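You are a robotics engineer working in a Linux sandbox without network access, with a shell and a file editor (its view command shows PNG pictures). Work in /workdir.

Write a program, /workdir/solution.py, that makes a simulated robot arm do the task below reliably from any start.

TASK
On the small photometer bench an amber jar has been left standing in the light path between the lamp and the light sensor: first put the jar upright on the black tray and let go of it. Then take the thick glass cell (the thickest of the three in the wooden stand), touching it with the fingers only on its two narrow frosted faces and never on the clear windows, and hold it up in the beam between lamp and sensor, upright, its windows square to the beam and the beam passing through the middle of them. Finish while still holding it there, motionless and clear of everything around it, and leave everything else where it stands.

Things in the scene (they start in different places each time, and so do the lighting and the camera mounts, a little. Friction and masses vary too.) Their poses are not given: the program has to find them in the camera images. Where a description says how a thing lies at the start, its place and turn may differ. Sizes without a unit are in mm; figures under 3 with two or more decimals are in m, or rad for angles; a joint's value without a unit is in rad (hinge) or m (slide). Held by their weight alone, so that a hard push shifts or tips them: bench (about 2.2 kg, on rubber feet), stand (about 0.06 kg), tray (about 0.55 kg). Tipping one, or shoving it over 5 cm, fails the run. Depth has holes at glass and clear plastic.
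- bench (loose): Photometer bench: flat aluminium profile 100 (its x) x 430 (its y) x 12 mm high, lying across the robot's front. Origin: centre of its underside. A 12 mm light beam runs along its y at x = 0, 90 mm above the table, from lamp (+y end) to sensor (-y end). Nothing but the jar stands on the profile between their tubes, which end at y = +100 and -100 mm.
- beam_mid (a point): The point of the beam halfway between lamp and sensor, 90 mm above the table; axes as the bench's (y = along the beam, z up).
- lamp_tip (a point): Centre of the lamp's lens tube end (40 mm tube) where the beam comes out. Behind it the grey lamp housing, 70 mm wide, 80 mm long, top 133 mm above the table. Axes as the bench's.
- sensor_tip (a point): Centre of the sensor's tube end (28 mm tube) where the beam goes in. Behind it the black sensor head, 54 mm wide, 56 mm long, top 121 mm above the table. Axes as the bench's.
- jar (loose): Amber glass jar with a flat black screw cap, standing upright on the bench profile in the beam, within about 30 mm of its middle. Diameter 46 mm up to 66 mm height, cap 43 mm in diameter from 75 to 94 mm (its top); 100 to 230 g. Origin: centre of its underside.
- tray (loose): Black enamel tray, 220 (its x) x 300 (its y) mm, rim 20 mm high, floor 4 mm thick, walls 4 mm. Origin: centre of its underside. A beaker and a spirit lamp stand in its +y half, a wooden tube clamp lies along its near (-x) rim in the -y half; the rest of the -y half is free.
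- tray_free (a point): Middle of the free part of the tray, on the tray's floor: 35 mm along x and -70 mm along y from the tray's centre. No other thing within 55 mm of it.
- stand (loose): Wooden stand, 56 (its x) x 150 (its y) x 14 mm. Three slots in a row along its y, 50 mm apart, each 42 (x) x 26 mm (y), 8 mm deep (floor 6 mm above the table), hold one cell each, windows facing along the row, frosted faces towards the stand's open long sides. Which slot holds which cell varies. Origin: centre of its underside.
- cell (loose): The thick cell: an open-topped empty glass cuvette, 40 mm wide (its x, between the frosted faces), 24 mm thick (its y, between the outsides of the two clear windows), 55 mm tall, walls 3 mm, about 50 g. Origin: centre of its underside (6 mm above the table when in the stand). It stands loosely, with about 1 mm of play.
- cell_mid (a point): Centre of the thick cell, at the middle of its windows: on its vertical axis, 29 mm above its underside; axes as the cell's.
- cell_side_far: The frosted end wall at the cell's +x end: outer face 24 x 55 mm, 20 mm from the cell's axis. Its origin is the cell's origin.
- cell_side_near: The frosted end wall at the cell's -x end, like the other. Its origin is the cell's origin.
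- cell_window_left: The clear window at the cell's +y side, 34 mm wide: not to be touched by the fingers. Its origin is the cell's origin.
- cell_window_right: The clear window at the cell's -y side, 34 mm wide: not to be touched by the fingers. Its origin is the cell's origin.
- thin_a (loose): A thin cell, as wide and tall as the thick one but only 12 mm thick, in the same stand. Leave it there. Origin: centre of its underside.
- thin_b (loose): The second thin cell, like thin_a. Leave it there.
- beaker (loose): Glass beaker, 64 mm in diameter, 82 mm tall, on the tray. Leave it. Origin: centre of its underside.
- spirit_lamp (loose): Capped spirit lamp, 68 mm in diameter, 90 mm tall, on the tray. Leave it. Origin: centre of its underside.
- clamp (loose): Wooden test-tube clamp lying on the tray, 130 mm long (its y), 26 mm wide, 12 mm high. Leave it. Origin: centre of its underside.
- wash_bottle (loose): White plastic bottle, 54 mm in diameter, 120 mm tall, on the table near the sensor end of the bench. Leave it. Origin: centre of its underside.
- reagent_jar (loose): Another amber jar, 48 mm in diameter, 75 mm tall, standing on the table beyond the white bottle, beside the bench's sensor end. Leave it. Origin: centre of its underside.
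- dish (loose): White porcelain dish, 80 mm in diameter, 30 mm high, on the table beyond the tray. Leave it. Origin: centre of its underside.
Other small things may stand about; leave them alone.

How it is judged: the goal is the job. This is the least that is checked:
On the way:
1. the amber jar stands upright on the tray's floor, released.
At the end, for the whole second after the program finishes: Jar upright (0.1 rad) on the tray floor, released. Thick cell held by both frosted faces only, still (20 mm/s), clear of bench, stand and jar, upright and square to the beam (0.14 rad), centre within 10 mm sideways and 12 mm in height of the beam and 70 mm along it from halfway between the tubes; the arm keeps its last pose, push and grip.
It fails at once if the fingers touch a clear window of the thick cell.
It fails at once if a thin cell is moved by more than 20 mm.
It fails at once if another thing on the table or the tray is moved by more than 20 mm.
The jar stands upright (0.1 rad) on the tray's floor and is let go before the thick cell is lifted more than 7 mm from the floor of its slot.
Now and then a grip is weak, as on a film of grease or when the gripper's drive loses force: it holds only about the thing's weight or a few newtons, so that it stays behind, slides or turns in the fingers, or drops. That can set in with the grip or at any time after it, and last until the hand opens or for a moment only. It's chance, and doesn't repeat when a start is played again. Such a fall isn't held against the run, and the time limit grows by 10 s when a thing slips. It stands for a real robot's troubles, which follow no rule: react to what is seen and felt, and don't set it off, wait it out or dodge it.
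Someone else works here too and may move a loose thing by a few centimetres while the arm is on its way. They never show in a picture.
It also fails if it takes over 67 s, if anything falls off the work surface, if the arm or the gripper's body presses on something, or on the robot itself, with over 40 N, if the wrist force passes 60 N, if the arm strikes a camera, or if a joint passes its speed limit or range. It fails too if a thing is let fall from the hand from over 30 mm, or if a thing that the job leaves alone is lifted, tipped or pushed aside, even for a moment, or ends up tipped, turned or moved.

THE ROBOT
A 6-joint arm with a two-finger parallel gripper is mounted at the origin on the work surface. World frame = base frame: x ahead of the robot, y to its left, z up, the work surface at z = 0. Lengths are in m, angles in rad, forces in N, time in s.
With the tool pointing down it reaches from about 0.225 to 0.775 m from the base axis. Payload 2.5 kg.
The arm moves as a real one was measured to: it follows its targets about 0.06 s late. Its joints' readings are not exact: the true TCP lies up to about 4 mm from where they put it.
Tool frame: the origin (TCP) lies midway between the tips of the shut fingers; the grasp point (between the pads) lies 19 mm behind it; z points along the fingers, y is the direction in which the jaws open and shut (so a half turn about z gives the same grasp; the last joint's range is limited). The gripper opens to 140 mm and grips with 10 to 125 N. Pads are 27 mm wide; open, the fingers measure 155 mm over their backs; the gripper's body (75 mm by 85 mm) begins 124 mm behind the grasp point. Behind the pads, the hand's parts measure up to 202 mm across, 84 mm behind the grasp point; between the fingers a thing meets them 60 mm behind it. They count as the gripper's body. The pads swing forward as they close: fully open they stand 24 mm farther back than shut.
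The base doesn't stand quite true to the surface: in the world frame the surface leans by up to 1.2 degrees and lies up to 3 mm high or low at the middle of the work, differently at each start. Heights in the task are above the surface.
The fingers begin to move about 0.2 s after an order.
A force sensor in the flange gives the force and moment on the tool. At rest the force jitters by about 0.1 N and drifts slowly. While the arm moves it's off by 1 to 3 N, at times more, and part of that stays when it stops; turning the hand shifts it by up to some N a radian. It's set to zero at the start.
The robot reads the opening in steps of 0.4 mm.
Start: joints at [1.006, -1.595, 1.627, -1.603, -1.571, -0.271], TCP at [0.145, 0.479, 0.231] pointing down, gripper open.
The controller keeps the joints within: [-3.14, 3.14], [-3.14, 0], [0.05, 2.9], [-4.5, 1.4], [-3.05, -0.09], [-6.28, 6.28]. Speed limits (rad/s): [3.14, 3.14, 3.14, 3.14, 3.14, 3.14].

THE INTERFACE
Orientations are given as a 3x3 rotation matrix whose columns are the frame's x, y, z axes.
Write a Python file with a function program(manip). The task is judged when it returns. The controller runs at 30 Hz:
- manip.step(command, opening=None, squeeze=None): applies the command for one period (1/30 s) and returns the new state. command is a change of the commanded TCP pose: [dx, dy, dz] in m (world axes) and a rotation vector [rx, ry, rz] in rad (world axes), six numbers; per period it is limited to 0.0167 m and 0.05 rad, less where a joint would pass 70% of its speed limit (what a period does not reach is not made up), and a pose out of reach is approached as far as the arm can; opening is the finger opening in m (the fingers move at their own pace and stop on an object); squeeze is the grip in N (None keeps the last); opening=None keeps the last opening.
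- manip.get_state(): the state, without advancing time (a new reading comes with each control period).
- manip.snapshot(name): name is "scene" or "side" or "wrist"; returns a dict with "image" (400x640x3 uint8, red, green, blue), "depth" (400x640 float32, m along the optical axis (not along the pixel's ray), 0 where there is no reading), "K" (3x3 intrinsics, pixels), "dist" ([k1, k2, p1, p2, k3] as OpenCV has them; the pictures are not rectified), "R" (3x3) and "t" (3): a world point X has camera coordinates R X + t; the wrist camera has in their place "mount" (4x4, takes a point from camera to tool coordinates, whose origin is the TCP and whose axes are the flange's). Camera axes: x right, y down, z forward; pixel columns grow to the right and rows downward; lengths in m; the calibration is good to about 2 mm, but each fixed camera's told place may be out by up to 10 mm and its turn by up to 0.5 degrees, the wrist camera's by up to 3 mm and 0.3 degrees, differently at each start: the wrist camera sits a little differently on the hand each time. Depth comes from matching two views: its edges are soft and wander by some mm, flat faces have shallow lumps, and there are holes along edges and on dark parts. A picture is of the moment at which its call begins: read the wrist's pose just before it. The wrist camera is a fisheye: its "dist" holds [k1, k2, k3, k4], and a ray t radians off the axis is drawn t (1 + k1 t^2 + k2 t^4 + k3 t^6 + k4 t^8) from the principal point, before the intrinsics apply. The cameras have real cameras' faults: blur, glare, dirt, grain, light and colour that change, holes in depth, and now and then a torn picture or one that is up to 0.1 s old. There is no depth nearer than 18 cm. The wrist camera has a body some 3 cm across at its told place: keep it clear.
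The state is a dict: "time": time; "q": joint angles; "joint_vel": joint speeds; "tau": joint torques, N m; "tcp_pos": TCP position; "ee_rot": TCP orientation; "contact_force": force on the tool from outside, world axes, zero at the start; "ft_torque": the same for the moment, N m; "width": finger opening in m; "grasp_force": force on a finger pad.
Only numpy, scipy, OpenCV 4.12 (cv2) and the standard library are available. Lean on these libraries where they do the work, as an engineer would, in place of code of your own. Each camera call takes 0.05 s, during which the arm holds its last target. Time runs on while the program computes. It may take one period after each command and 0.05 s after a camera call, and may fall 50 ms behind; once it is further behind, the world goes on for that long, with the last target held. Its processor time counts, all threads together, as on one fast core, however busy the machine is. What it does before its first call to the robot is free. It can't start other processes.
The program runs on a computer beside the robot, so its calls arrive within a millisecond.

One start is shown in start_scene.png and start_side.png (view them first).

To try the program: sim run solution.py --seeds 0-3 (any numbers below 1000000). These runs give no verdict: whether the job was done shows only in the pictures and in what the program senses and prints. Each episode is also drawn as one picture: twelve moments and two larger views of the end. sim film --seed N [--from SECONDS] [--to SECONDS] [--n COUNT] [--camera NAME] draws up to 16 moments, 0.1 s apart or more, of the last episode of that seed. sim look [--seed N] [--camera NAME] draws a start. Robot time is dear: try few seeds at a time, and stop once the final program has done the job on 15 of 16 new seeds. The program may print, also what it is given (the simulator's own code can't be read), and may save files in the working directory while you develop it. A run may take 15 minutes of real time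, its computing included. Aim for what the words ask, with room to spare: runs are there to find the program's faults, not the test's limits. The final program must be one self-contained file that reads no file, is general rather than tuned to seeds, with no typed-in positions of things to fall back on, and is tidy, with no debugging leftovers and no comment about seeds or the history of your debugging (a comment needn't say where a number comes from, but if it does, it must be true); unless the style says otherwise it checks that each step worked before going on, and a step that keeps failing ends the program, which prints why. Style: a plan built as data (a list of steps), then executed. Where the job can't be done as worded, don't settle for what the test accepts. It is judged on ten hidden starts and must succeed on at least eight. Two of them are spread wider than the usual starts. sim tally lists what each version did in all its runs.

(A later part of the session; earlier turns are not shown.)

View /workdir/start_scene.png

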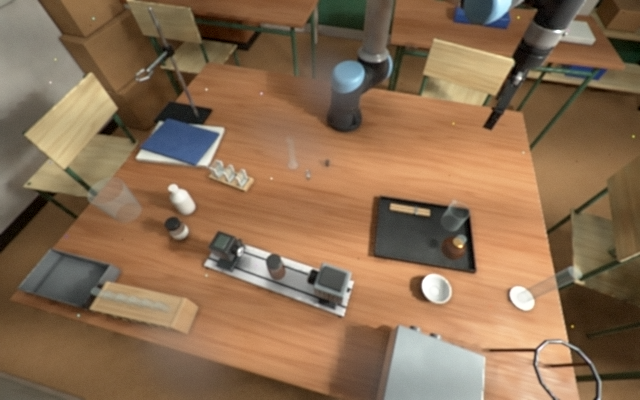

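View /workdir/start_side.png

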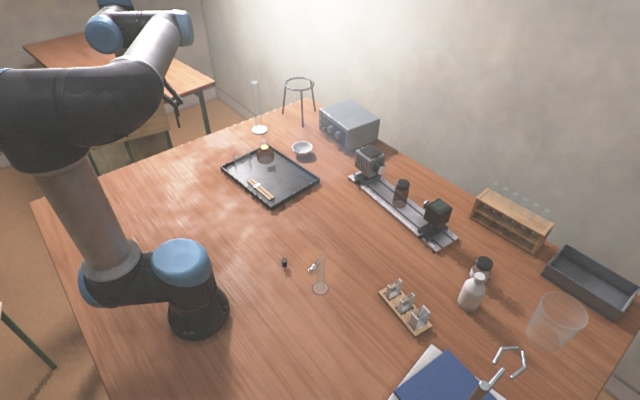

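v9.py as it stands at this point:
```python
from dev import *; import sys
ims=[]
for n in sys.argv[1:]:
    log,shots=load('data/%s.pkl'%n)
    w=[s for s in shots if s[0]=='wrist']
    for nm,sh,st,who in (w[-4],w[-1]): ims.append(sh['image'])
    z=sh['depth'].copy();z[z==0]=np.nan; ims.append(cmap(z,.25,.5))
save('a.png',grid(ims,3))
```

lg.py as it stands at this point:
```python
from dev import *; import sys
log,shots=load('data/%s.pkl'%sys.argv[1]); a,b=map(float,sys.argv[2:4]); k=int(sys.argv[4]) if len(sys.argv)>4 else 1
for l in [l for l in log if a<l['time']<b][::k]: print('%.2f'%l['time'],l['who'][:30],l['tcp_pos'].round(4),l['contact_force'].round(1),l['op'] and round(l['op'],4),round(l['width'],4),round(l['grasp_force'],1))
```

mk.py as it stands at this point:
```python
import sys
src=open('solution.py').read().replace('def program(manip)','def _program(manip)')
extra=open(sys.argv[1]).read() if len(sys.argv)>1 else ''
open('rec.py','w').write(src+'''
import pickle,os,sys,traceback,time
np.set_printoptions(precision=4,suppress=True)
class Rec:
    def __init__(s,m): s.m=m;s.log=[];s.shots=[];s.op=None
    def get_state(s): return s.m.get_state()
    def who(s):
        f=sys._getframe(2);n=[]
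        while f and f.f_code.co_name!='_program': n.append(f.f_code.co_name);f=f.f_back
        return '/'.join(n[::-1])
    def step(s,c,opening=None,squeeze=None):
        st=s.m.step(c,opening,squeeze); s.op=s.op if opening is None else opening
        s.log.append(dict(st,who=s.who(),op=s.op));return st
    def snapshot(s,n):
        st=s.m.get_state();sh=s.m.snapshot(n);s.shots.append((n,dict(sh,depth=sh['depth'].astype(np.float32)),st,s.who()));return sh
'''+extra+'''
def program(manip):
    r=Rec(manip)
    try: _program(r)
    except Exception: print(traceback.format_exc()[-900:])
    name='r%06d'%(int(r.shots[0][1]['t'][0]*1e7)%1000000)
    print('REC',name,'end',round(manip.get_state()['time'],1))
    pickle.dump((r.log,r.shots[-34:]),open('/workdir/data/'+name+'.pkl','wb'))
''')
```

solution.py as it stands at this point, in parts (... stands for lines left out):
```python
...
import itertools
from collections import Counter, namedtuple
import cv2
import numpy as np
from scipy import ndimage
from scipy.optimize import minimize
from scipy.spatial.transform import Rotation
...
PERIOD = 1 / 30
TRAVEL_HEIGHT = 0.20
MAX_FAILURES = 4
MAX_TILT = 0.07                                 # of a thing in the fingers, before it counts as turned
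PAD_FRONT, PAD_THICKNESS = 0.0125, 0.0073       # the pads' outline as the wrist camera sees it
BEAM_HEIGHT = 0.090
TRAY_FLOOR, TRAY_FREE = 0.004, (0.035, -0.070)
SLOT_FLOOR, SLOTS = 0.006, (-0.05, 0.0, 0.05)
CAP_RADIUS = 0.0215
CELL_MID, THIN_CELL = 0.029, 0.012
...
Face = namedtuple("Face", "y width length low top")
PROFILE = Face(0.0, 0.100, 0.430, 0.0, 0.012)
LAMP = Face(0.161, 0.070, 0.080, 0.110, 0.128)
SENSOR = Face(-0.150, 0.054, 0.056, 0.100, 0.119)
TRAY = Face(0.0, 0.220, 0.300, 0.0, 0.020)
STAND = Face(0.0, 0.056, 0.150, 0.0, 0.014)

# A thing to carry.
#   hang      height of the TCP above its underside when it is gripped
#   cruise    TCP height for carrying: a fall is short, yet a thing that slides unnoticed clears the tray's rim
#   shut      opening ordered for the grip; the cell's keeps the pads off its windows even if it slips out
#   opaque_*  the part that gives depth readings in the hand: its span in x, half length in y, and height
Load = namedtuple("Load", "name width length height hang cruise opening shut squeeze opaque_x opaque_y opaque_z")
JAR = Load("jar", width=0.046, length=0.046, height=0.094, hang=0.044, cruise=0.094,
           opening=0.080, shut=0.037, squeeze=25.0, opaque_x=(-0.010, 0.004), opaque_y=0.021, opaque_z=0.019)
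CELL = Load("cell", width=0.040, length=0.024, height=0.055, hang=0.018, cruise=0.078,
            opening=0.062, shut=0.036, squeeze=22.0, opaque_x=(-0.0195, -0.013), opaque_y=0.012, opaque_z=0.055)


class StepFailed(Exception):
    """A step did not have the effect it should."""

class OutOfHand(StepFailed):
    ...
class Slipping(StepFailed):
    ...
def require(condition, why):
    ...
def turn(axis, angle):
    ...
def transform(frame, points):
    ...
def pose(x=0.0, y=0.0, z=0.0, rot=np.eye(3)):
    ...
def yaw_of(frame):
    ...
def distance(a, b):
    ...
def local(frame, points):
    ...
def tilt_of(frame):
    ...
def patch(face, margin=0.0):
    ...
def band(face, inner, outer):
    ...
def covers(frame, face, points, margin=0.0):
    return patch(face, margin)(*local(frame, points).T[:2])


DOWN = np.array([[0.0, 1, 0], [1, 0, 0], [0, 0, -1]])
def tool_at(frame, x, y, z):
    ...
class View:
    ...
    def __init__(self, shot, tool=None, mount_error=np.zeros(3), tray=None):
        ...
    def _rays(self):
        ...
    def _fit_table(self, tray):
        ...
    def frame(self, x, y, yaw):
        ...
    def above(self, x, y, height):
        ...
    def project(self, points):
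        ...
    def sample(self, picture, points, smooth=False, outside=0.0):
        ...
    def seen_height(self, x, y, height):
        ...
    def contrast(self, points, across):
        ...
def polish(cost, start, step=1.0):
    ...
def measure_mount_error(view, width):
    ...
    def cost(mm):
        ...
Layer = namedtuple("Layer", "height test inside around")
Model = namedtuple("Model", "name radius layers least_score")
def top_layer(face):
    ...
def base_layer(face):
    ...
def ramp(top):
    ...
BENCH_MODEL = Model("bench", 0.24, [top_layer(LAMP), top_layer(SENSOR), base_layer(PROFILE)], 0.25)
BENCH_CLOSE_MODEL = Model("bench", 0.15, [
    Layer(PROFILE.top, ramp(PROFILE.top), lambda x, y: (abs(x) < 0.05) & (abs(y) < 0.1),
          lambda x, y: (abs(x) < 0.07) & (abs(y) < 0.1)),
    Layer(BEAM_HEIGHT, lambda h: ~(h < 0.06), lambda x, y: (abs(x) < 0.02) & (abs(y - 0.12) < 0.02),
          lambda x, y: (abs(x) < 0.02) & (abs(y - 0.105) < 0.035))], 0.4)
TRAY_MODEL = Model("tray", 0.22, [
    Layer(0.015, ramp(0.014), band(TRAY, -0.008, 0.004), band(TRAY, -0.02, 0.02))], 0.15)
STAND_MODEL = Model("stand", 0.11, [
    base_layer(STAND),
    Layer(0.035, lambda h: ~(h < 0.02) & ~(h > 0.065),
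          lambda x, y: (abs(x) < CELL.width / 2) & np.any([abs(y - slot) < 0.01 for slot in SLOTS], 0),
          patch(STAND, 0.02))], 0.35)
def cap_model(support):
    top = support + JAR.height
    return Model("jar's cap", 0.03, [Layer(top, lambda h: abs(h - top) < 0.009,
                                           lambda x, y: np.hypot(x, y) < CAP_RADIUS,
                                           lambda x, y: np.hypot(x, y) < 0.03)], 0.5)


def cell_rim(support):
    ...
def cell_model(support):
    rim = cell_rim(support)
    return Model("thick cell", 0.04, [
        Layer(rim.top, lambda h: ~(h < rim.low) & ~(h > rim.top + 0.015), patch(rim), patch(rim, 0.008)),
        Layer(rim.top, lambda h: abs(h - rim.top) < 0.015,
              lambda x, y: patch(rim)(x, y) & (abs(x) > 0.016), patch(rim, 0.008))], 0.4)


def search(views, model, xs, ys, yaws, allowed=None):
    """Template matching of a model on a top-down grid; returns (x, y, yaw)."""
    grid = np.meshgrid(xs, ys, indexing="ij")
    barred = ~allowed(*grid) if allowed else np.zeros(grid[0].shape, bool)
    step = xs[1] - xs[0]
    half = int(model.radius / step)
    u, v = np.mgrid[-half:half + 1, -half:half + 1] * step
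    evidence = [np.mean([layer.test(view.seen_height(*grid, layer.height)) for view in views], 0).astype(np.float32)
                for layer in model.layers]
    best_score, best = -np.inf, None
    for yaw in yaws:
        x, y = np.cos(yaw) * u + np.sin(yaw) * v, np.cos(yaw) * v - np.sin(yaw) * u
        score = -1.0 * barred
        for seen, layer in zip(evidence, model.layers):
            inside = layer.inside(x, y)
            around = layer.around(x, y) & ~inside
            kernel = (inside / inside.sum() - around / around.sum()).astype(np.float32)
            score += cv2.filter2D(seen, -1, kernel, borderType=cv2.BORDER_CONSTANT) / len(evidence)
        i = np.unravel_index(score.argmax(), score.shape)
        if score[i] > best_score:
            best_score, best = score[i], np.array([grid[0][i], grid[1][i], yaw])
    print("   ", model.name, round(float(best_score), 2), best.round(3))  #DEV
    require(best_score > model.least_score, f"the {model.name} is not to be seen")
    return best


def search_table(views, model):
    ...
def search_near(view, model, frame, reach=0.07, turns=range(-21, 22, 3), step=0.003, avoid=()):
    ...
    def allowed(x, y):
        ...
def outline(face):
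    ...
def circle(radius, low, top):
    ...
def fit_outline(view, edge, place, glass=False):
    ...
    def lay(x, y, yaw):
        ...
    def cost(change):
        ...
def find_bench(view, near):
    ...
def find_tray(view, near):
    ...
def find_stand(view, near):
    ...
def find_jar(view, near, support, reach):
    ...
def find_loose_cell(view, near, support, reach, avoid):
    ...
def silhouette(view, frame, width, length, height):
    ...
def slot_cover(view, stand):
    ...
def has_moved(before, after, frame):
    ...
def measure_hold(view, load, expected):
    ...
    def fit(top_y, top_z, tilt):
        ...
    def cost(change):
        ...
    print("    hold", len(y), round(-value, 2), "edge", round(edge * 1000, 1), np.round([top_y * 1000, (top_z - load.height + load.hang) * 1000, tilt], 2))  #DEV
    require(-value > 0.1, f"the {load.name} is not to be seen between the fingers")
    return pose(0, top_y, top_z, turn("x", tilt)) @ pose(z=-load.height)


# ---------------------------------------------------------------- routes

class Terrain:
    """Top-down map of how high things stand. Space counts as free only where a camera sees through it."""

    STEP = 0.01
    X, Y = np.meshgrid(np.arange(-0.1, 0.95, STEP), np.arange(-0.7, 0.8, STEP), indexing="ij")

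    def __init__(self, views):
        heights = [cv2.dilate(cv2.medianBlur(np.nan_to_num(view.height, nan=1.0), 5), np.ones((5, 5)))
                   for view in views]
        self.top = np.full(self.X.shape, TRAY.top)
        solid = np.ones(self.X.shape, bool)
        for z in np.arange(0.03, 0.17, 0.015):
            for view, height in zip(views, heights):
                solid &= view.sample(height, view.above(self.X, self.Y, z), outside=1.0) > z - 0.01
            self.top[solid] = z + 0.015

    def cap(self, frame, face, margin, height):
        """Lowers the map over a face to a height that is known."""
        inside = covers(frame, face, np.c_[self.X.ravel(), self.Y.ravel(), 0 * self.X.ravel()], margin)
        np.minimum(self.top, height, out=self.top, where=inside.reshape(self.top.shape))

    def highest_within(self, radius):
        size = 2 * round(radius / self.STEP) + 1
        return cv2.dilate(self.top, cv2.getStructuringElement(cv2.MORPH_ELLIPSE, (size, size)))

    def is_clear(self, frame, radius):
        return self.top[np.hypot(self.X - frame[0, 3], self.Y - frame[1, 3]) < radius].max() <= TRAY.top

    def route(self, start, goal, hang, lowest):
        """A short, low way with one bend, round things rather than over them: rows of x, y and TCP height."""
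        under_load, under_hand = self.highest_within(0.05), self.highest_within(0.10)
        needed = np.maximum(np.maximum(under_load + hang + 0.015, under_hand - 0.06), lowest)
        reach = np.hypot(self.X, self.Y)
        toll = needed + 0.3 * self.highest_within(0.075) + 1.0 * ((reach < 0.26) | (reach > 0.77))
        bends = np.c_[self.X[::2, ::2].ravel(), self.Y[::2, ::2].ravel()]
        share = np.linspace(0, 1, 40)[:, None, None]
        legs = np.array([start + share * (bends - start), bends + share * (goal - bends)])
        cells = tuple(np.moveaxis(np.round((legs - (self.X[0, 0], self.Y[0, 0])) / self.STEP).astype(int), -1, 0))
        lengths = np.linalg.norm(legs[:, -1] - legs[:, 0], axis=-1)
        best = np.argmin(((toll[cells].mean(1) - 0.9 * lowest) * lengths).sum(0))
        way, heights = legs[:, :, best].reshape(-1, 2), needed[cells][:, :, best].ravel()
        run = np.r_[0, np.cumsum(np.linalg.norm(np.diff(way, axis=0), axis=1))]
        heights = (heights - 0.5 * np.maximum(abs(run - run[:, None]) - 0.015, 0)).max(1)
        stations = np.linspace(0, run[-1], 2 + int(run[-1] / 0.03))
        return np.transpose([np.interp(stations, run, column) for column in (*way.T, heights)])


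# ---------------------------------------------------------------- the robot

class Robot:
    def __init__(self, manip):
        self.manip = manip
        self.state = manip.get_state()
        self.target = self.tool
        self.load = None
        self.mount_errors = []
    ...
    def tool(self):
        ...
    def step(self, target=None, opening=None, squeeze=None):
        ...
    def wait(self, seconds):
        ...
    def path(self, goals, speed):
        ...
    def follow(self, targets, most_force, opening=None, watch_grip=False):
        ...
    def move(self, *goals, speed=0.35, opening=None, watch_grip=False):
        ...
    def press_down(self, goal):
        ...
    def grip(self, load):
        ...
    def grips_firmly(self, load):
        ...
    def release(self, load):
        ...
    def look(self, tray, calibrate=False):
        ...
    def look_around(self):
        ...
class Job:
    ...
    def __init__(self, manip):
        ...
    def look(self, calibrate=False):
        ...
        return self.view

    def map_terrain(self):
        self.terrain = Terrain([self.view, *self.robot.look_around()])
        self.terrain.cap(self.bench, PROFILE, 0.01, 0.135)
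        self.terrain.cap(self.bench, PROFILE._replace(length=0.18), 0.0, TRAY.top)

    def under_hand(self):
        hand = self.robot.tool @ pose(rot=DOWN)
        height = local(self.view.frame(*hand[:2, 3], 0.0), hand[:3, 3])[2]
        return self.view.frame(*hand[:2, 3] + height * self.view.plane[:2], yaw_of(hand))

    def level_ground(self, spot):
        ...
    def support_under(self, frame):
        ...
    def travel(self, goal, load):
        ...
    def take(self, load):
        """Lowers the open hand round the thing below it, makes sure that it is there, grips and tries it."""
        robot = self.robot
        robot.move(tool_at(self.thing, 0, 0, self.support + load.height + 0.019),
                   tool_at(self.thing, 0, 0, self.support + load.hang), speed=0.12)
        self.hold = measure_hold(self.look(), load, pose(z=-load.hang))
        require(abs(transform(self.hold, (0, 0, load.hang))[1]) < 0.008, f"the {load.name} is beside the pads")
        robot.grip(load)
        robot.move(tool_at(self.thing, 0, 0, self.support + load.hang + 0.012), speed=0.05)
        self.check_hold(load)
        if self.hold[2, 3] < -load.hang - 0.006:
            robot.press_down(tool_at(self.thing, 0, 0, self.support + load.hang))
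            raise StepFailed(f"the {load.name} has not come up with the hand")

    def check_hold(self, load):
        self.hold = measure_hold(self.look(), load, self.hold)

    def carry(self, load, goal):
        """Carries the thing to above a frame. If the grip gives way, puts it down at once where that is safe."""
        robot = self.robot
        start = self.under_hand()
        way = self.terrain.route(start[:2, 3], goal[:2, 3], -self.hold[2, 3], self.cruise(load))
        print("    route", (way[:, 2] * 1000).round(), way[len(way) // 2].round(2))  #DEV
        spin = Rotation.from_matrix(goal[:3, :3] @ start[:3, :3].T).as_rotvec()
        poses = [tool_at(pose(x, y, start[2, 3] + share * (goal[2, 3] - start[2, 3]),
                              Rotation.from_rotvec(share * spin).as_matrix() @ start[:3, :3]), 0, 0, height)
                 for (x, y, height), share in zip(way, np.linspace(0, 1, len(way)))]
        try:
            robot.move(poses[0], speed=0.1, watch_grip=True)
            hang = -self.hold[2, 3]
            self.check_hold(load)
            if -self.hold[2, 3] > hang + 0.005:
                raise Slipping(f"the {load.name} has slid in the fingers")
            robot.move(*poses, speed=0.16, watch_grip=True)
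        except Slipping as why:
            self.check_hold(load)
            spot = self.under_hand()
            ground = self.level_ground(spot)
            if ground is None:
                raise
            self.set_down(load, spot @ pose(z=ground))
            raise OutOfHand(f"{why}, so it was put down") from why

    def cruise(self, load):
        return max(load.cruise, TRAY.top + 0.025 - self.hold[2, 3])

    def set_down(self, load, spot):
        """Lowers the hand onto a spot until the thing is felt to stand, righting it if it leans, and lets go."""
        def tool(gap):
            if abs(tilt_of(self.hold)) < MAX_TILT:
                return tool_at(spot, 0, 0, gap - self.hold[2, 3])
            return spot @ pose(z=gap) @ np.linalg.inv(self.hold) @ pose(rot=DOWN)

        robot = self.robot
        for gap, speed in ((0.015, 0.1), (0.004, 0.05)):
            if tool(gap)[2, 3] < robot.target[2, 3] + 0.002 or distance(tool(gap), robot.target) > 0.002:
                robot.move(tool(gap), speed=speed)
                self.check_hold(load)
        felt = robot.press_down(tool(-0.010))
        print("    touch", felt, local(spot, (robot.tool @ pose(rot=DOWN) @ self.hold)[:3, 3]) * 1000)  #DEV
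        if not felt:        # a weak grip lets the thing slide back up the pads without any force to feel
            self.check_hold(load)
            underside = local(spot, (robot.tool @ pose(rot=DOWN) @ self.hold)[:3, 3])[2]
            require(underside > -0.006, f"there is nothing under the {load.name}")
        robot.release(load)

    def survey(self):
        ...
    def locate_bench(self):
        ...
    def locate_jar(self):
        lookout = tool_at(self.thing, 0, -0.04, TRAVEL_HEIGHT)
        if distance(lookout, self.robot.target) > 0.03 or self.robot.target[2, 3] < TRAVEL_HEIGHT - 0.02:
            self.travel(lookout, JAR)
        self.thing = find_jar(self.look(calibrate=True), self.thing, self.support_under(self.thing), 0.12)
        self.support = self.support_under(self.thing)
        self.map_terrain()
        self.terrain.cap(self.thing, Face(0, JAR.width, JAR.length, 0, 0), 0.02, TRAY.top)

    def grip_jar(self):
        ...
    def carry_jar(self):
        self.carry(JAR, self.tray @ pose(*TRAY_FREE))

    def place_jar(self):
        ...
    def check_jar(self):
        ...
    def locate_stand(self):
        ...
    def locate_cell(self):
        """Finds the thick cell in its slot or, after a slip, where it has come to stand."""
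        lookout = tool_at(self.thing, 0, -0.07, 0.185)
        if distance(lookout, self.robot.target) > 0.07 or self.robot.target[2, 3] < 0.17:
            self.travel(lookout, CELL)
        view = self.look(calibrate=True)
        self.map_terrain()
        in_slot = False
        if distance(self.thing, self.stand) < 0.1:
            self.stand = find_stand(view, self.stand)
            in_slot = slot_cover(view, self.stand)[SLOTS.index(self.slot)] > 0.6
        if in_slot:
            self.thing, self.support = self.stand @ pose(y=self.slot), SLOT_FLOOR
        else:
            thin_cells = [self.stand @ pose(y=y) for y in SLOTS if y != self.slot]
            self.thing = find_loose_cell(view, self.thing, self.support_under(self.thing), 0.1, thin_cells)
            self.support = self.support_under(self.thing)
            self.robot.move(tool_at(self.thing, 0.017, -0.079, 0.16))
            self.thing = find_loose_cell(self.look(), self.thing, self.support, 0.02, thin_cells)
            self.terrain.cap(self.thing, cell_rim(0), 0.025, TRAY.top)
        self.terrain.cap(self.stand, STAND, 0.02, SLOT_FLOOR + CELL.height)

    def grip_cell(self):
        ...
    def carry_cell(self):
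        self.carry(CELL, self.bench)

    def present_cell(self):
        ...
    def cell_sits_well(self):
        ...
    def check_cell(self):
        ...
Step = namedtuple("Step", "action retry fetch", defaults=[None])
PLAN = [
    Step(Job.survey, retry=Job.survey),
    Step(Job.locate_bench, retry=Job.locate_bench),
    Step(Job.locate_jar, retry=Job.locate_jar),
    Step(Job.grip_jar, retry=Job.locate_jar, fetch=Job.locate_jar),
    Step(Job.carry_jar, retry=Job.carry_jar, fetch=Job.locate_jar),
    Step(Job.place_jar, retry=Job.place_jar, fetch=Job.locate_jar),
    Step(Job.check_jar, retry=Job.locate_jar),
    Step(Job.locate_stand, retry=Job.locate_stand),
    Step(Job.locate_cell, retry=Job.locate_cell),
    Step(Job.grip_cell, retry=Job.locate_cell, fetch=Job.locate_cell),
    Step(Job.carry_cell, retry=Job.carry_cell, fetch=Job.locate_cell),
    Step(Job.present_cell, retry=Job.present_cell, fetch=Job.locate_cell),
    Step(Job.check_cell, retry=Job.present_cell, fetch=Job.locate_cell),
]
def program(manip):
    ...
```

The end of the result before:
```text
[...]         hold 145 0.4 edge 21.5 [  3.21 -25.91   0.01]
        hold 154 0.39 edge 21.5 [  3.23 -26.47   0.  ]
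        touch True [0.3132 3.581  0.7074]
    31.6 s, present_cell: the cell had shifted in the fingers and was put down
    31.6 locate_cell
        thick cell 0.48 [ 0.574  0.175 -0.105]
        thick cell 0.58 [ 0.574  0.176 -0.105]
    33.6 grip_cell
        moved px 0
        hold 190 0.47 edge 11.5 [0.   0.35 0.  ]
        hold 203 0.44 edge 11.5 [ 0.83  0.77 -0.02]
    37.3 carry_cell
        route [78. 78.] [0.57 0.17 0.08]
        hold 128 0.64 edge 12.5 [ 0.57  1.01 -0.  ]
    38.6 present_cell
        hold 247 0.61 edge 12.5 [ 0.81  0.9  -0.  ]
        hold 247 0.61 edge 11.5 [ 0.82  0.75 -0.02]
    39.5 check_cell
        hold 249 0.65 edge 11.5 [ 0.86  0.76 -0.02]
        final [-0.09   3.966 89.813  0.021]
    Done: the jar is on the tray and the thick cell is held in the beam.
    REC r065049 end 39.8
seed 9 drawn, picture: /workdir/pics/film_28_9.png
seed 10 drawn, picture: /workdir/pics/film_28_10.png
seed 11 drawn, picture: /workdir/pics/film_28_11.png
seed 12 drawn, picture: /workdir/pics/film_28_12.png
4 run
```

```bash
cd /workdir; python3 v9.py r587826 r777407; python3 lg.py r777407 23.2 23.8
```

View /workdir/a.png

```text
23.21 carry_cell/carry/move/follow/s [ 0.3889 -0.3055  0.0918] [-0.5 -1.2 -0.3] 0.0405 0.0396 21.6
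23.24 carry_cell/carry/move/follow/s [ 0.3886 -0.3043  0.0918] [-0.1 -1.5 -0.7] 0.0405 0.0396 21.6
23.27 carry_cell/carry/move/follow/s [ 0.3884 -0.3025  0.0918] [-0.3 -2.  -0.5] 0.0405 0.0396 21.6
23.31 carry_cell/carry/move/follow/s [ 0.388  -0.2999  0.0918] [-0.  -1.4  0. ] 0.0405 0.0396 21.6
23.34 carry_cell/carry/move/follow/s [ 0.3874 -0.2964  0.0917] [ 0.  -0.5  0. ] 0.0405 0.0396 21.6
23.38 carry_cell/carry/move/follow/s [ 0.3868 -0.2922  0.0917] [-0.1 -0.7 -0.1] 0.0405 0.0403 0.0
23.41 carry_cell/carry/check_hold/lo [ 0.3861 -0.2878  0.0917] [-1.3  3.3  0. ] 0.0405 0.0403 0.0
23.44 carry_cell/carry/check_hold/lo [ 0.3858 -0.2856  0.0917] [-0.3  1.7  0.4] 0.0405 0.0403 0.1
23.48 carry_cell/carry/check_hold/lo [ 0.3858 -0.2851  0.0919] [-0.3  0.5  0.4] 0.036 0.0403 0.0
23.51 carry_cell/carry/check_hold/lo [ 0.3858 -0.285   0.0919] [-0.6 -0.2  0.3] None 0.0403 0.0
23.54 carry_cell/carry/check_hold/lo [ 0.3858 -0.2851  0.0919] [-0.1 -0.2  0.6] None 0.0403 0.0
23.57 carry_cell/carry/check_hold/lo [ 0.3858 -0.2851  0.0919] [-0.2 -0.3  0.5] None 0.0403 0.0
23.66 carry_cell/carry/move/follow/s [ 0.3858 -0.2852  0.0918] [-0.2  0.1  0.7] None 0.0382 0.0
23.69 carry_cell/carry/check_hold/lo [ 0.3858 -0.2852  0.0918] [-0.2 -0.   0.4] None 0.0364 0.0
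23.73 locate_cell/travel/release/ste [ 0.3858 -0.2852  0.0918] [-0.1 -0.1  0.5] 0.062 0.036 0.0
23.76 locate_cell/travel/release/wai [ 0.3858 -0.2852  0.0918] [-0.3 -0.1  0.4] None 0.036 0.0
23.79 locate_cell/travel/release/wai [ 0.3858 -0.2852  0.0918] [-0.4 -0.2  0. ] None 0.036 0.0
```

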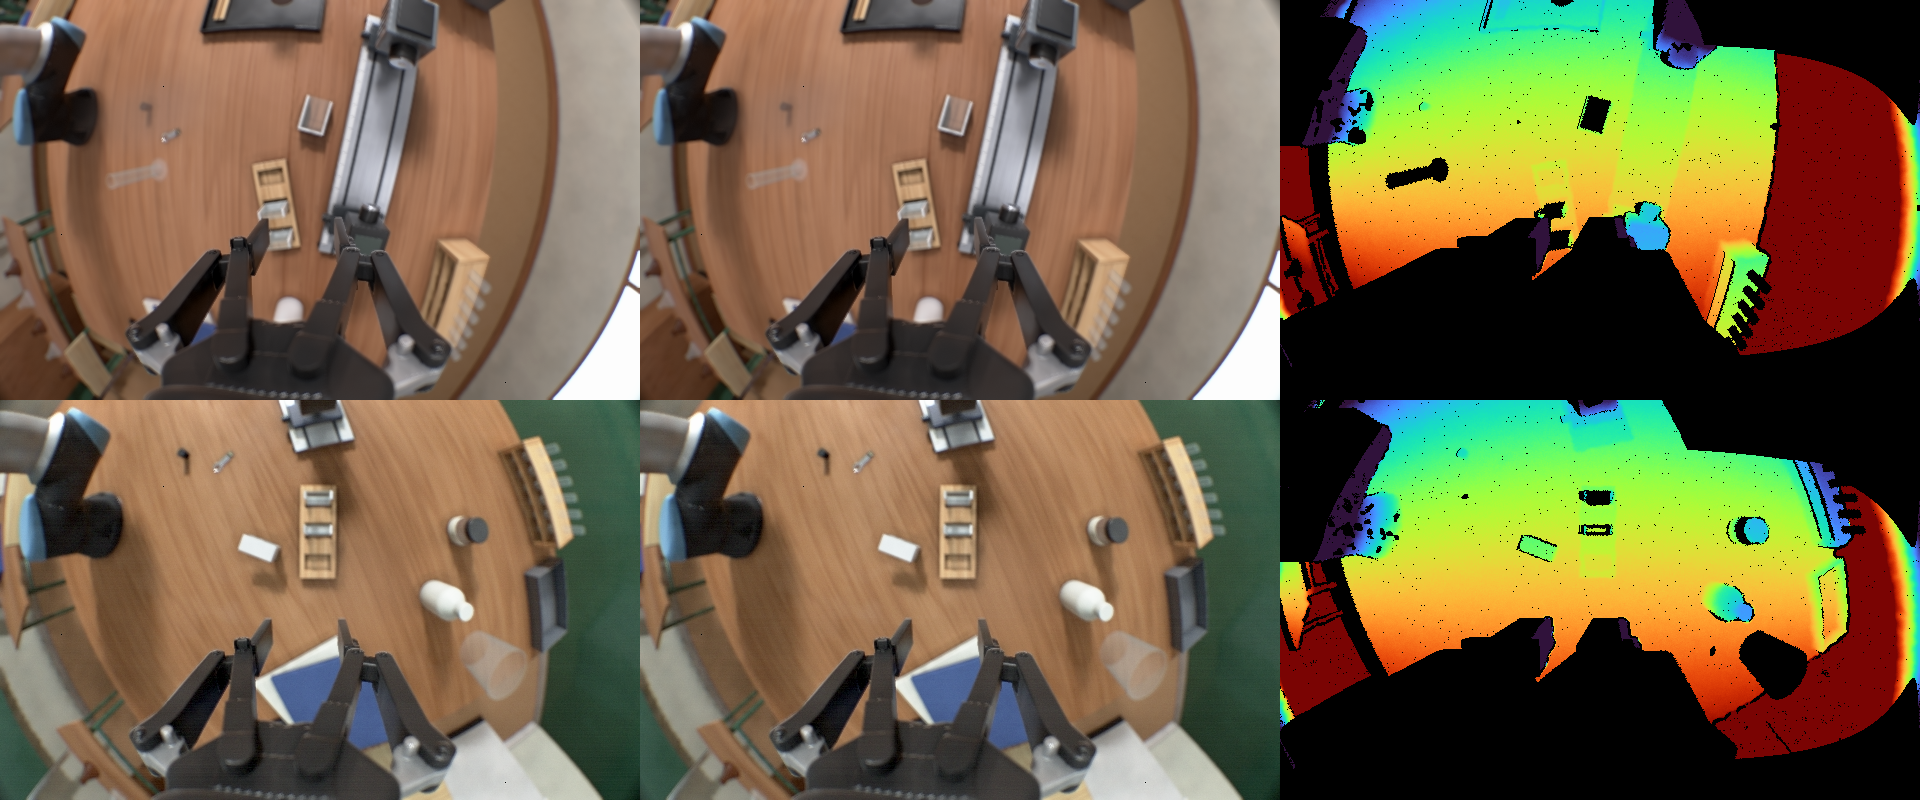

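```bash
cd /workdir; python3 - <<'E'
s=open('solution.py').read()
def rep(a,b):
    global s
    assert s.count(a)==1,(s.count(a),a); s=s.replace(a,b)
def cut(a,b,new):
    global s
    i=s.index(a);j=s.index(b,i); s=s[:i]+new+s[j:]
cut("#   cruise ","#   shut",'''#   cruise    TCP height for carrying over bare table: if the thing slides out, it lands as it leaves the pads
#   slide     how far it can slide down before the finger opening shows it
''')
rep("hang cruise opening shut squeeze opaque_x opaque_y opaque_z\")","hang cruise slide opening shut squeeze \"\n                          \"opaque_x opaque_y opaque_z\")")
rep("cruise=0.094,","cruise=0.094, slide=0.024,")
rep("cruise=0.078,","cruise=0.060, slide=0.037,")
cut("class Terrain","# ---------------------------------------------------------------- the robot",'''class Terrain:
    """Top-down map of how high things stand. Space counts as free only where a camera sees through it."""

    STEP, LOW = 0.01, 0.02          # things lower than LOW are in the map only if they are put there
    X, Y = np.meshgrid(np.arange(-0.1, 0.95, STEP), np.arange(-0.7, 0.8, STEP), indexing="ij")

    def __init__(self, views):
        heights = [cv2.dilate(cv2.medianBlur(np.nan_to_num(view.height, nan=1.0), 5), np.ones((5, 5)))
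                   for view in views]
        self.top = np.zeros(self.X.shape)
        solid = np.ones(self.X.shape, bool)
        for z in np.arange(self.LOW + 0.01, 0.17, 0.015):
            for view, height in zip(views, heights):
                solid &= view.sample(height, view.above(self.X, self.Y, z), outside=1.0) > z - 0.01
            self.top[solid] = z + 0.015

    def limit(self, frame, face, least, most, margin=0.0):
        """Brings the map over a face within heights that are known."""
        inside = covers(frame, face, np.dstack([self.X, self.Y, 0 * self.X]), margin)
        self.top[inside] = np.clip(self.top[inside], least, most)

    def highest_within(self, radius):
        size = 2 * round(radius / self.STEP) + 1
        return cv2.dilate(self.top, cv2.getStructuringElement(cv2.MORPH_ELLIPSE, (size, size)))

    def is_clear(self, frame, radius):
        return self.top[np.hypot(self.X - frame[0, 3], self.Y - frame[1, 3]) < radius].max() <= self.LOW

    def route(self, start, goal, load, hang):
        """A short, low way with one bend, round things rather than over them: rows of x, y and TCP height."""
        under_load = self.highest_within(0.05)
        needed = np.maximum.reduce([under_load + hang + 0.015,
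                                    np.minimum(under_load, self.LOW) + load.hang + load.slide + 0.005,
                                    self.highest_within(0.10) - 0.06]).clip(load.cruise)
        reach = np.hypot(self.X, self.Y)
        toll = 0.025 + needed - load.cruise + 0.3 * self.highest_within(0.075) + ((reach < 0.26) | (reach > 0.77))
        bends = np.c_[self.X[::2, ::2].ravel(), self.Y[::2, ::2].ravel()]
        share = np.linspace(0, 1, 40)[:, None, None]
        legs = np.array([start + share * (bends - start), bends + share * (goal - bends)])
        cells = tuple(np.moveaxis(np.round((legs - (self.X[0, 0], self.Y[0, 0])) / self.STEP).astype(int), -1, 0))
        lengths = np.linalg.norm(legs[:, -1] - legs[:, 0], axis=-1)
        best = np.argmin((toll[cells].mean(1) * lengths).sum(0))
        way, heights = legs[:, :, best].reshape(-1, 2), needed[cells][:, :, best].ravel()
        run = np.r_[0, np.cumsum(np.linalg.norm(np.diff(way, axis=0), axis=1))]
        ramps = (heights - 0.5 * np.maximum(abs(run - run[:, None]) - 0.01, 0)).max(1)
        stations = np.linspace(0, run[-1], 2 + int(run[-1] / 0.02))
        return np.transpose([np.interp(stations, run, column) for column in (*way.T, ramps)])


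''')
rep("return patch(face, margin)(*local(frame, points).T[:2])","inside = local(frame, points)\n    return patch(face, margin)(inside[..., 0], inside[..., 1])")
cut("        self.terrain = Terrain([self.view","    def under_hand",'''        terrain = self.terrain = Terrain([self.view, *self.robot.look_around()])
        terrain.limit(self.tray, TRAY, TRAY.top, np.inf)
        terrain.limit(self.bench, PROFILE, PROFILE.top, LAMP.top + 0.007)
        terrain.limit(self.bench, PROFILE._replace(length=0.18), PROFILE.top, PROFILE.top)
        terrain.limit(self.stand, STAND, STAND.top, SLOT_FLOOR + CELL.height)

''')
rep("self.terrain.cap(self.thing, Face(0, JAR.width, JAR.length, 0, 0), 0.02, TRAY.top)","self.terrain.limit(self.thing, Face(0, JAR.width, JAR.length, 0, 0), 0, Terrain.LOW, margin=0.02)")
rep("self.terrain.cap(self.thing, cell_rim(0), 0.025, TRAY.top)","self.terrain.limit(self.thing, cell_rim(0), 0, Terrain.LOW, margin=0.025)")
rep("        self.terrain.cap(self.stand, STAND, 0.02, SLOT_FLOOR + CELL.height)\n","")
cut("    def carry(self","    def set_down",'''    def way(self, load, start, goal):
        """Frames on the table along a route between two frames, each with the TCP's height above it."""
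        rows = self.terrain.route(start[:2, 3], goal[:2, 3], load, -self.hold[2, 3])
        print("    route", (rows[:, 2] * 1000).round().astype(int).tolist(), rows[len(rows) // 2].round(2))  #DEV
        spin = Rotation.from_matrix(goal[:3, :3] @ start[:3, :3].T).as_rotvec()
        return [(pose(x, y, start[2, 3] + share * (goal[2, 3] - start[2, 3]),
                      Rotation.from_rotvec(share * spin).as_matrix() @ start[:3, :3]), height)
                for (x, y, height), share in zip(rows, np.linspace(0, 1, len(rows)))]

    def carry(self, load, way):
        """Carries the thing along a way. If the grip gives way, puts it down at the first safe spot."""
        def go(stations, watch_grip):
            poses = [tool_at(spot, 0, 0, height) for spot, height in stations]
            self.robot.move(poses[0], speed=0.1, watch_grip=watch_grip)
            self.robot.move(*poses, speed=0.15, watch_grip=watch_grip)

        try:
            go(way, True)
        except Slipping as why:
            print(f"{why}: looking for a spot to put it down")
            self.check_hold(load)
            way = self.way(load, self.under_hand(), way[-1][0])
            for count, (spot, _) in enumerate(way[:-2]):
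                ground = self.level_ground(spot)
                if ground is not None:
                    if count:
                        go(way[:count + 1], False)
                    self.set_down(load, spot @ pose(z=ground))
                    raise OutOfHand(f"the {load.name} was put down to be gripped afresh") from why
            go(way, False)

''')
rep("self.carry(JAR, self.tray @ pose(*TRAY_FREE))","self.carry(JAR, self.way(JAR, self.under_hand(), self.tray @ pose(*TRAY_FREE)))")
rep("        self.carry(CELL, self.bench)\n",'''        """Leaves the stand by an open side where there is room, so as not to pass over the thin cells."""
        start = self.under_hand()
        sides = [start @ pose(x) for x in (-0.08, 0.08)]
        sides = [side for side in sides if self.terrain.is_clear(side, 0.04)]
        if self.support == SLOT_FLOOR and distance(start, self.thing) < 0.002 and sides:
            way = self.way(CELL, min(sides, key=lambda side: distance(side, self.bench)), self.bench)
            way.insert(0, (start, max(way[0][1], STAND.top + CELL.cruise)))
        else:
            way = self.way(CELL, start, self.bench)
        self.carry(CELL, way)
''')
rep('''Model("jar's cap"''','''Model("upright jar"''')
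rep('Model("thick cell"','Model("upright thick cell"')
rep("patch(rim, 0.008))], 0.4)","patch(rim, 0.008))], 0.36)")
rep('f"the {model.name} is not to be seen"','f"no {model.name} is to be seen"')
rep('''        require(abs(transform(self.hold, (0, 0, load.hang))[1]) < 0.008, f"the {load.name} is beside the pads")''',
'''        require(np.linalg.norm(transform(self.hold, (0, 0, load.hang))) < 0.01,
                f"the {load.name} is not between the pads")''')
open('solution.py','w').write(s)
E
(cat x_drop.py; echo "LO,HI,DUR,KEYS=25,100,[9],['carry_cell']; GAP={'jar':.0012,'ell':.0009}") > x1.py; python3 mk.py x1.py; sim run rec.py --seeds 9,10,11,13 > out.txt; grep -v -E "^ +(mount|fit|tray|stand|bench|cover|upright jar|hold 2.. 1) ?" out.txt
```

```text
seed 9: ran (29.14 s, 0.39 s of it while the program computed)
  peaks (forces smoothed over 0.04 s; joint_speed as a share of its limit): {'wrist_N': 9.35, 'joint_speed': 0.33}
  printed:
    0.0 survey
    0.0 locate_bench
    FAULTS {'carry_cell': (80, 9)}
    2.9 locate_jar
    3.1 grip_jar
    7.0 carry_jar
        route [94, 94, 94, 94, 94, 94, 94, 94, 94, 94, 94, 94, 94, 94, 94, 94, 94, 94, 94, 94, 94, 94, 94, 94] [0.4  0.14 0.09]
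    10.9 place_jar
        touch True [ 0.3702 -2.4206 -0.6203]
    14.0 check_jar
        cap slope [-0.0031 -0.0018] 0.097643204 [ 0.0349 -0.0714 -0.    ]
    15.1 locate_stand
    17.6 locate_cell
    17.8 grip_cell
        moved px 0
        hold 183 0.45 edge 11.5 [ 0.75 -0.66 -0.02]
        hold 218 0.43 edge 11.5 [ 0.92 -0.64 -0.02]
    21.6 carry_cell
        route [75, 85, 94, 95, 95, 95, 95, 94, 86, 76, 66, 60, 60, 60, 60, 60, 63, 72, 75, 75, 75, 75, 75, 72] [ 0.46 -0.08  0.06]
    INJECT carry_cell 24.31 [ 0.4813 -0.1393  0.0825]
    the grip on the cell gives way: looking for a spot to put it down
        hold 94 0.27 edge 55.5 [ 1.98  7.86 -0.11]
        route [60, 60, 68, 75, 73, 67, 72, 72, 75, 75, 75, 72] [0.5  0.   0.07]
    24.9 s, carry_cell: the cell has slipped out of the fingers
    24.9 locate_cell
        upright thick cell 0.31 [ 0.464 -0.043 -0.209]
    26.6 s, locate_cell: no upright thick cell is to be seen
    26.6 locate_cell
        upright thick cell 0.31 [ 0.464 -0.043 -0.314]
    26.9 s, locate_cell: no upright thick cell is to be seen
    26.9 locate_cell
        upright thick cell 0.31 [ 0.456 -0.065 -0.314]
    27.3 s, locate_cell: no upright thick cell is to be seen
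    27.3 locate_cell
        upright thick cell 0.32 [ 0.464 -0.043 -0.314]
    27.6 s, locate_cell: no upright thick cell is to be seen
    Giving up: locate_cell keeps failing.
    REC r584240 end 27.8
seed 10: stopped at 33.29 s: the force at the wrist passed 60 N (33.29 s, 0.41 s of it while the program computed)
  peaks (forces smoothed over 0.04 s; joint_speed as a share of its limit): {'wrist_N': 60.53, 'joint_speed': 0.33}
  printed:
    0.0 survey
    0.0 locate_bench
    FAULTS {'carry_cell': (44, 9)}
    3.2 locate_jar
    3.5 grip_jar
    7.4 carry_jar
        route [194, 189, 179, 169, 160, 150, 140, 130, 120, 110, 101, 94, 94, 94, 94, 94, 94, 94, 94] [0.57 0.04 0.11]
    11.9 place_jar
        touch True [ 0.0372 -2.3293 -0.6596]
    15.1 check_jar
        cap slope [-0.003  -0.0008] 0.097909726 [ 0.0363 -0.0704  0.    ]
    16.1 locate_stand
    18.0 locate_cell
    18.2 grip_cell
        moved px 0
        hold 201 0.48 edge 12.0 [ 0.85  0.1  -0.01]
        hold 178 0.47 edge 12.0 [ 1.16  0.42 -0.01]
    22.1 carry_cell
        route [75, 75, 75, 75, 72, 72, 72, 72] [ 0.63 -0.06  0.07]
    INJECT carry_cell 23.61 [ 0.5932 -0.1213  0.0733]
    the grip on the cell gives way: looking for a spot to put it down
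        hold 115 0.18 edge -4.0 [-0.38  4.4  -0.26]
        route [75, 75, 75, 72, 72, 72] [ 0.65 -0.06  0.07]
    24.2 s, carry_cell: the cell has slipped out of the fingers
    24.2 locate_cell
        upright thick cell 0.45 [ 0.545 -0.056 -0.838]
        upright thick cell 0.51 [ 0.543 -0.054 -0.942]
    27.4 grip_cell
        moved px 0
    29.6 s, grip_cell: the hand has run into something
    29.6 locate_cell
        upright thick cell 0.46 [ 0.544 -0.055 -0.838]
        upright thick cell 0.46 [ 0.549 -0.06  -0.838]
    31.6 grip_cell
        moved px 0
seed 11: ran (35.38 s, 0.5 s of it while the program computed)
  peaks (forces smoothed over 0.04 s; joint_speed as a share of its limit): {'wrist_N': 11.83, 'joint_speed': 0.32}
  printed:
    0.0 survey
    0.0 locate_bench
    FAULTS {'carry_cell': (92, 9)}
    2.7 locate_jar
    3.0 grip_jar
    6.9 carry_jar
        route [94, 94, 94, 94, 94, 94, 94, 94, 94, 94, 94, 94, 94, 94, 94] [0.42 0.17 0.09]
    9.7 place_jar
        touch True [ 0.4076 -2.0626  0.3219]
    12.8 check_jar
        cap slope [-0.0117 -0.0148] 0.098169684 [ 0.0352 -0.069  -0.    ]
    13.9 locate_stand
    16.2 locate_cell
    16.5 grip_cell
        moved px 0
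        hold 158 0.42 edge 12.0 [ 1.95  0.61 -0.03]
        hold 170 0.44 edge 12.0 [ 2.13  0.59 -0.03]
    20.2 carry_cell
        route [60, 60, 60, 60, 60, 60, 60, 60, 60, 60, 60, 60, 60, 60, 60, 60, 60, 60, 63, 72, 72, 75, 75, 75, 75, 72] [ 0.35 -0.02  0.06]
    INJECT carry_cell 23.29 [ 0.3476 -0.0441  0.0562]
    the grip on the cell gives way: looking for a spot to put it down
        hold 0 0.14 edge 18.5 [2.15 0.59 0.09]
        route [60, 60, 60, 63, 72, 72, 72, 75, 75, 75, 72] [0.43 0.06 0.07]
    23.8 s, carry_cell: the cell has slipped out of the fingers
    23.8 locate_cell
        upright thick cell 0.47 [ 0.346 -0.003 -0.524]
        upright thick cell 0.51 [ 0.345 -0.004 -0.419]
    26.5 grip_cell
        moved px 0
        hold 194 0.48 edge 11.0 [ 0.36  0.84 -0.01]
        hold 192 0.41 edge 11.0 [ 0.55  1.17 -0.02]
    30.2 carry_cell
        route [80, 80, 80, 80, 80, 75, 75, 75, 74, 72, 72, 72] [0.44 0.06 0.08]
    32.8 present_cell
        hold 208 0.68 edge 11.0 [ 0.95  1.12 -0.02]
        hold 210 0.69 edge 12.0 [ 0.75  0.93 -0.01]
    33.7 check_cell
        hold 205 0.68 edge 12.0 [ 0.82  0.92 -0.01]
        final [-0.031  1.576 89.723  0.012]
    Done: the jar is on the tray and the thick cell is held in the beam.
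    REC r777407 end 34.0
seed 13: stopped at 28.16 s: the force at the wrist passed 60 N (28.16 s, 0.34 s of it while the program computed)
  peaks (forces smoothed over 0.04 s; joint_speed as a share of its limit): {'wrist_N': 63.76, 'joint_speed': 0.34}
  printed:
    0.0 survey
    0.0 locate_bench
    FAULTS {'carry_cell': (71, 9)}
    3.0 locate_jar
    3.3 grip_jar
    7.1 carry_jar
        route [94, 94, 94, 94, 94, 94, 94, 94, 94, 94, 94, 94, 94, 94, 94] [0.53 0.07 0.09]
    9.9 place_jar
        touch True [ 0.4855 -2.9727 -0.1612]
    12.9 check_jar
        cap slope [ 0.0019 -0.0052] 0.097889945 [ 0.0343 -0.0679  0.    ]
    14.0 locate_stand
    15.9 locate_cell
    16.1 grip_cell
        moved px 0
        hold 169 0.5 edge 11.5 [ 0.6   0.32 -0.01]
        hold 193 0.46 edge 11.5 [ 0.54  0.37 -0.01]
    20.0 carry_cell
        route [90, 93, 94, 94, 94, 94, 94, 94, 93, 83, 73, 64, 60, 66, 75, 75, 75, 75, 75, 75, 75, 72] [ 0.46 -0.09  0.06]
    INJECT carry_cell 22.34 [ 0.5023 -0.1636  0.0937]
    the grip on the cell gives way: looking for a spot to put it down
        hold 56 0.18 edge -1.0 [-15.44  -4.87   0.01]
        route [83, 83, 73, 64, 60, 65, 74, 75, 75, 75, 75, 75, 72] [ 0.53 -0.04  0.07]
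    22.9 s, carry_cell: the cell has slipped out of the fingers
    22.9 locate_cell
        upright thick cell 0.4 [ 0.418 -0.073 -1.466]
        upright thick cell 0.49 [ 0.416 -0.078 -1.361]
    26.5 grip_cell
        moved px 0
seed 9 drawn, picture: /workdir/pics/film_32_9.png
seed 10 drawn, picture: /workdir/pics/film_32_10.png
seed 11 drawn, picture: /workdir/pics/film_32_11.png
seed 13 drawn, picture: /workdir/pics/film_32_13.png
4 run
```

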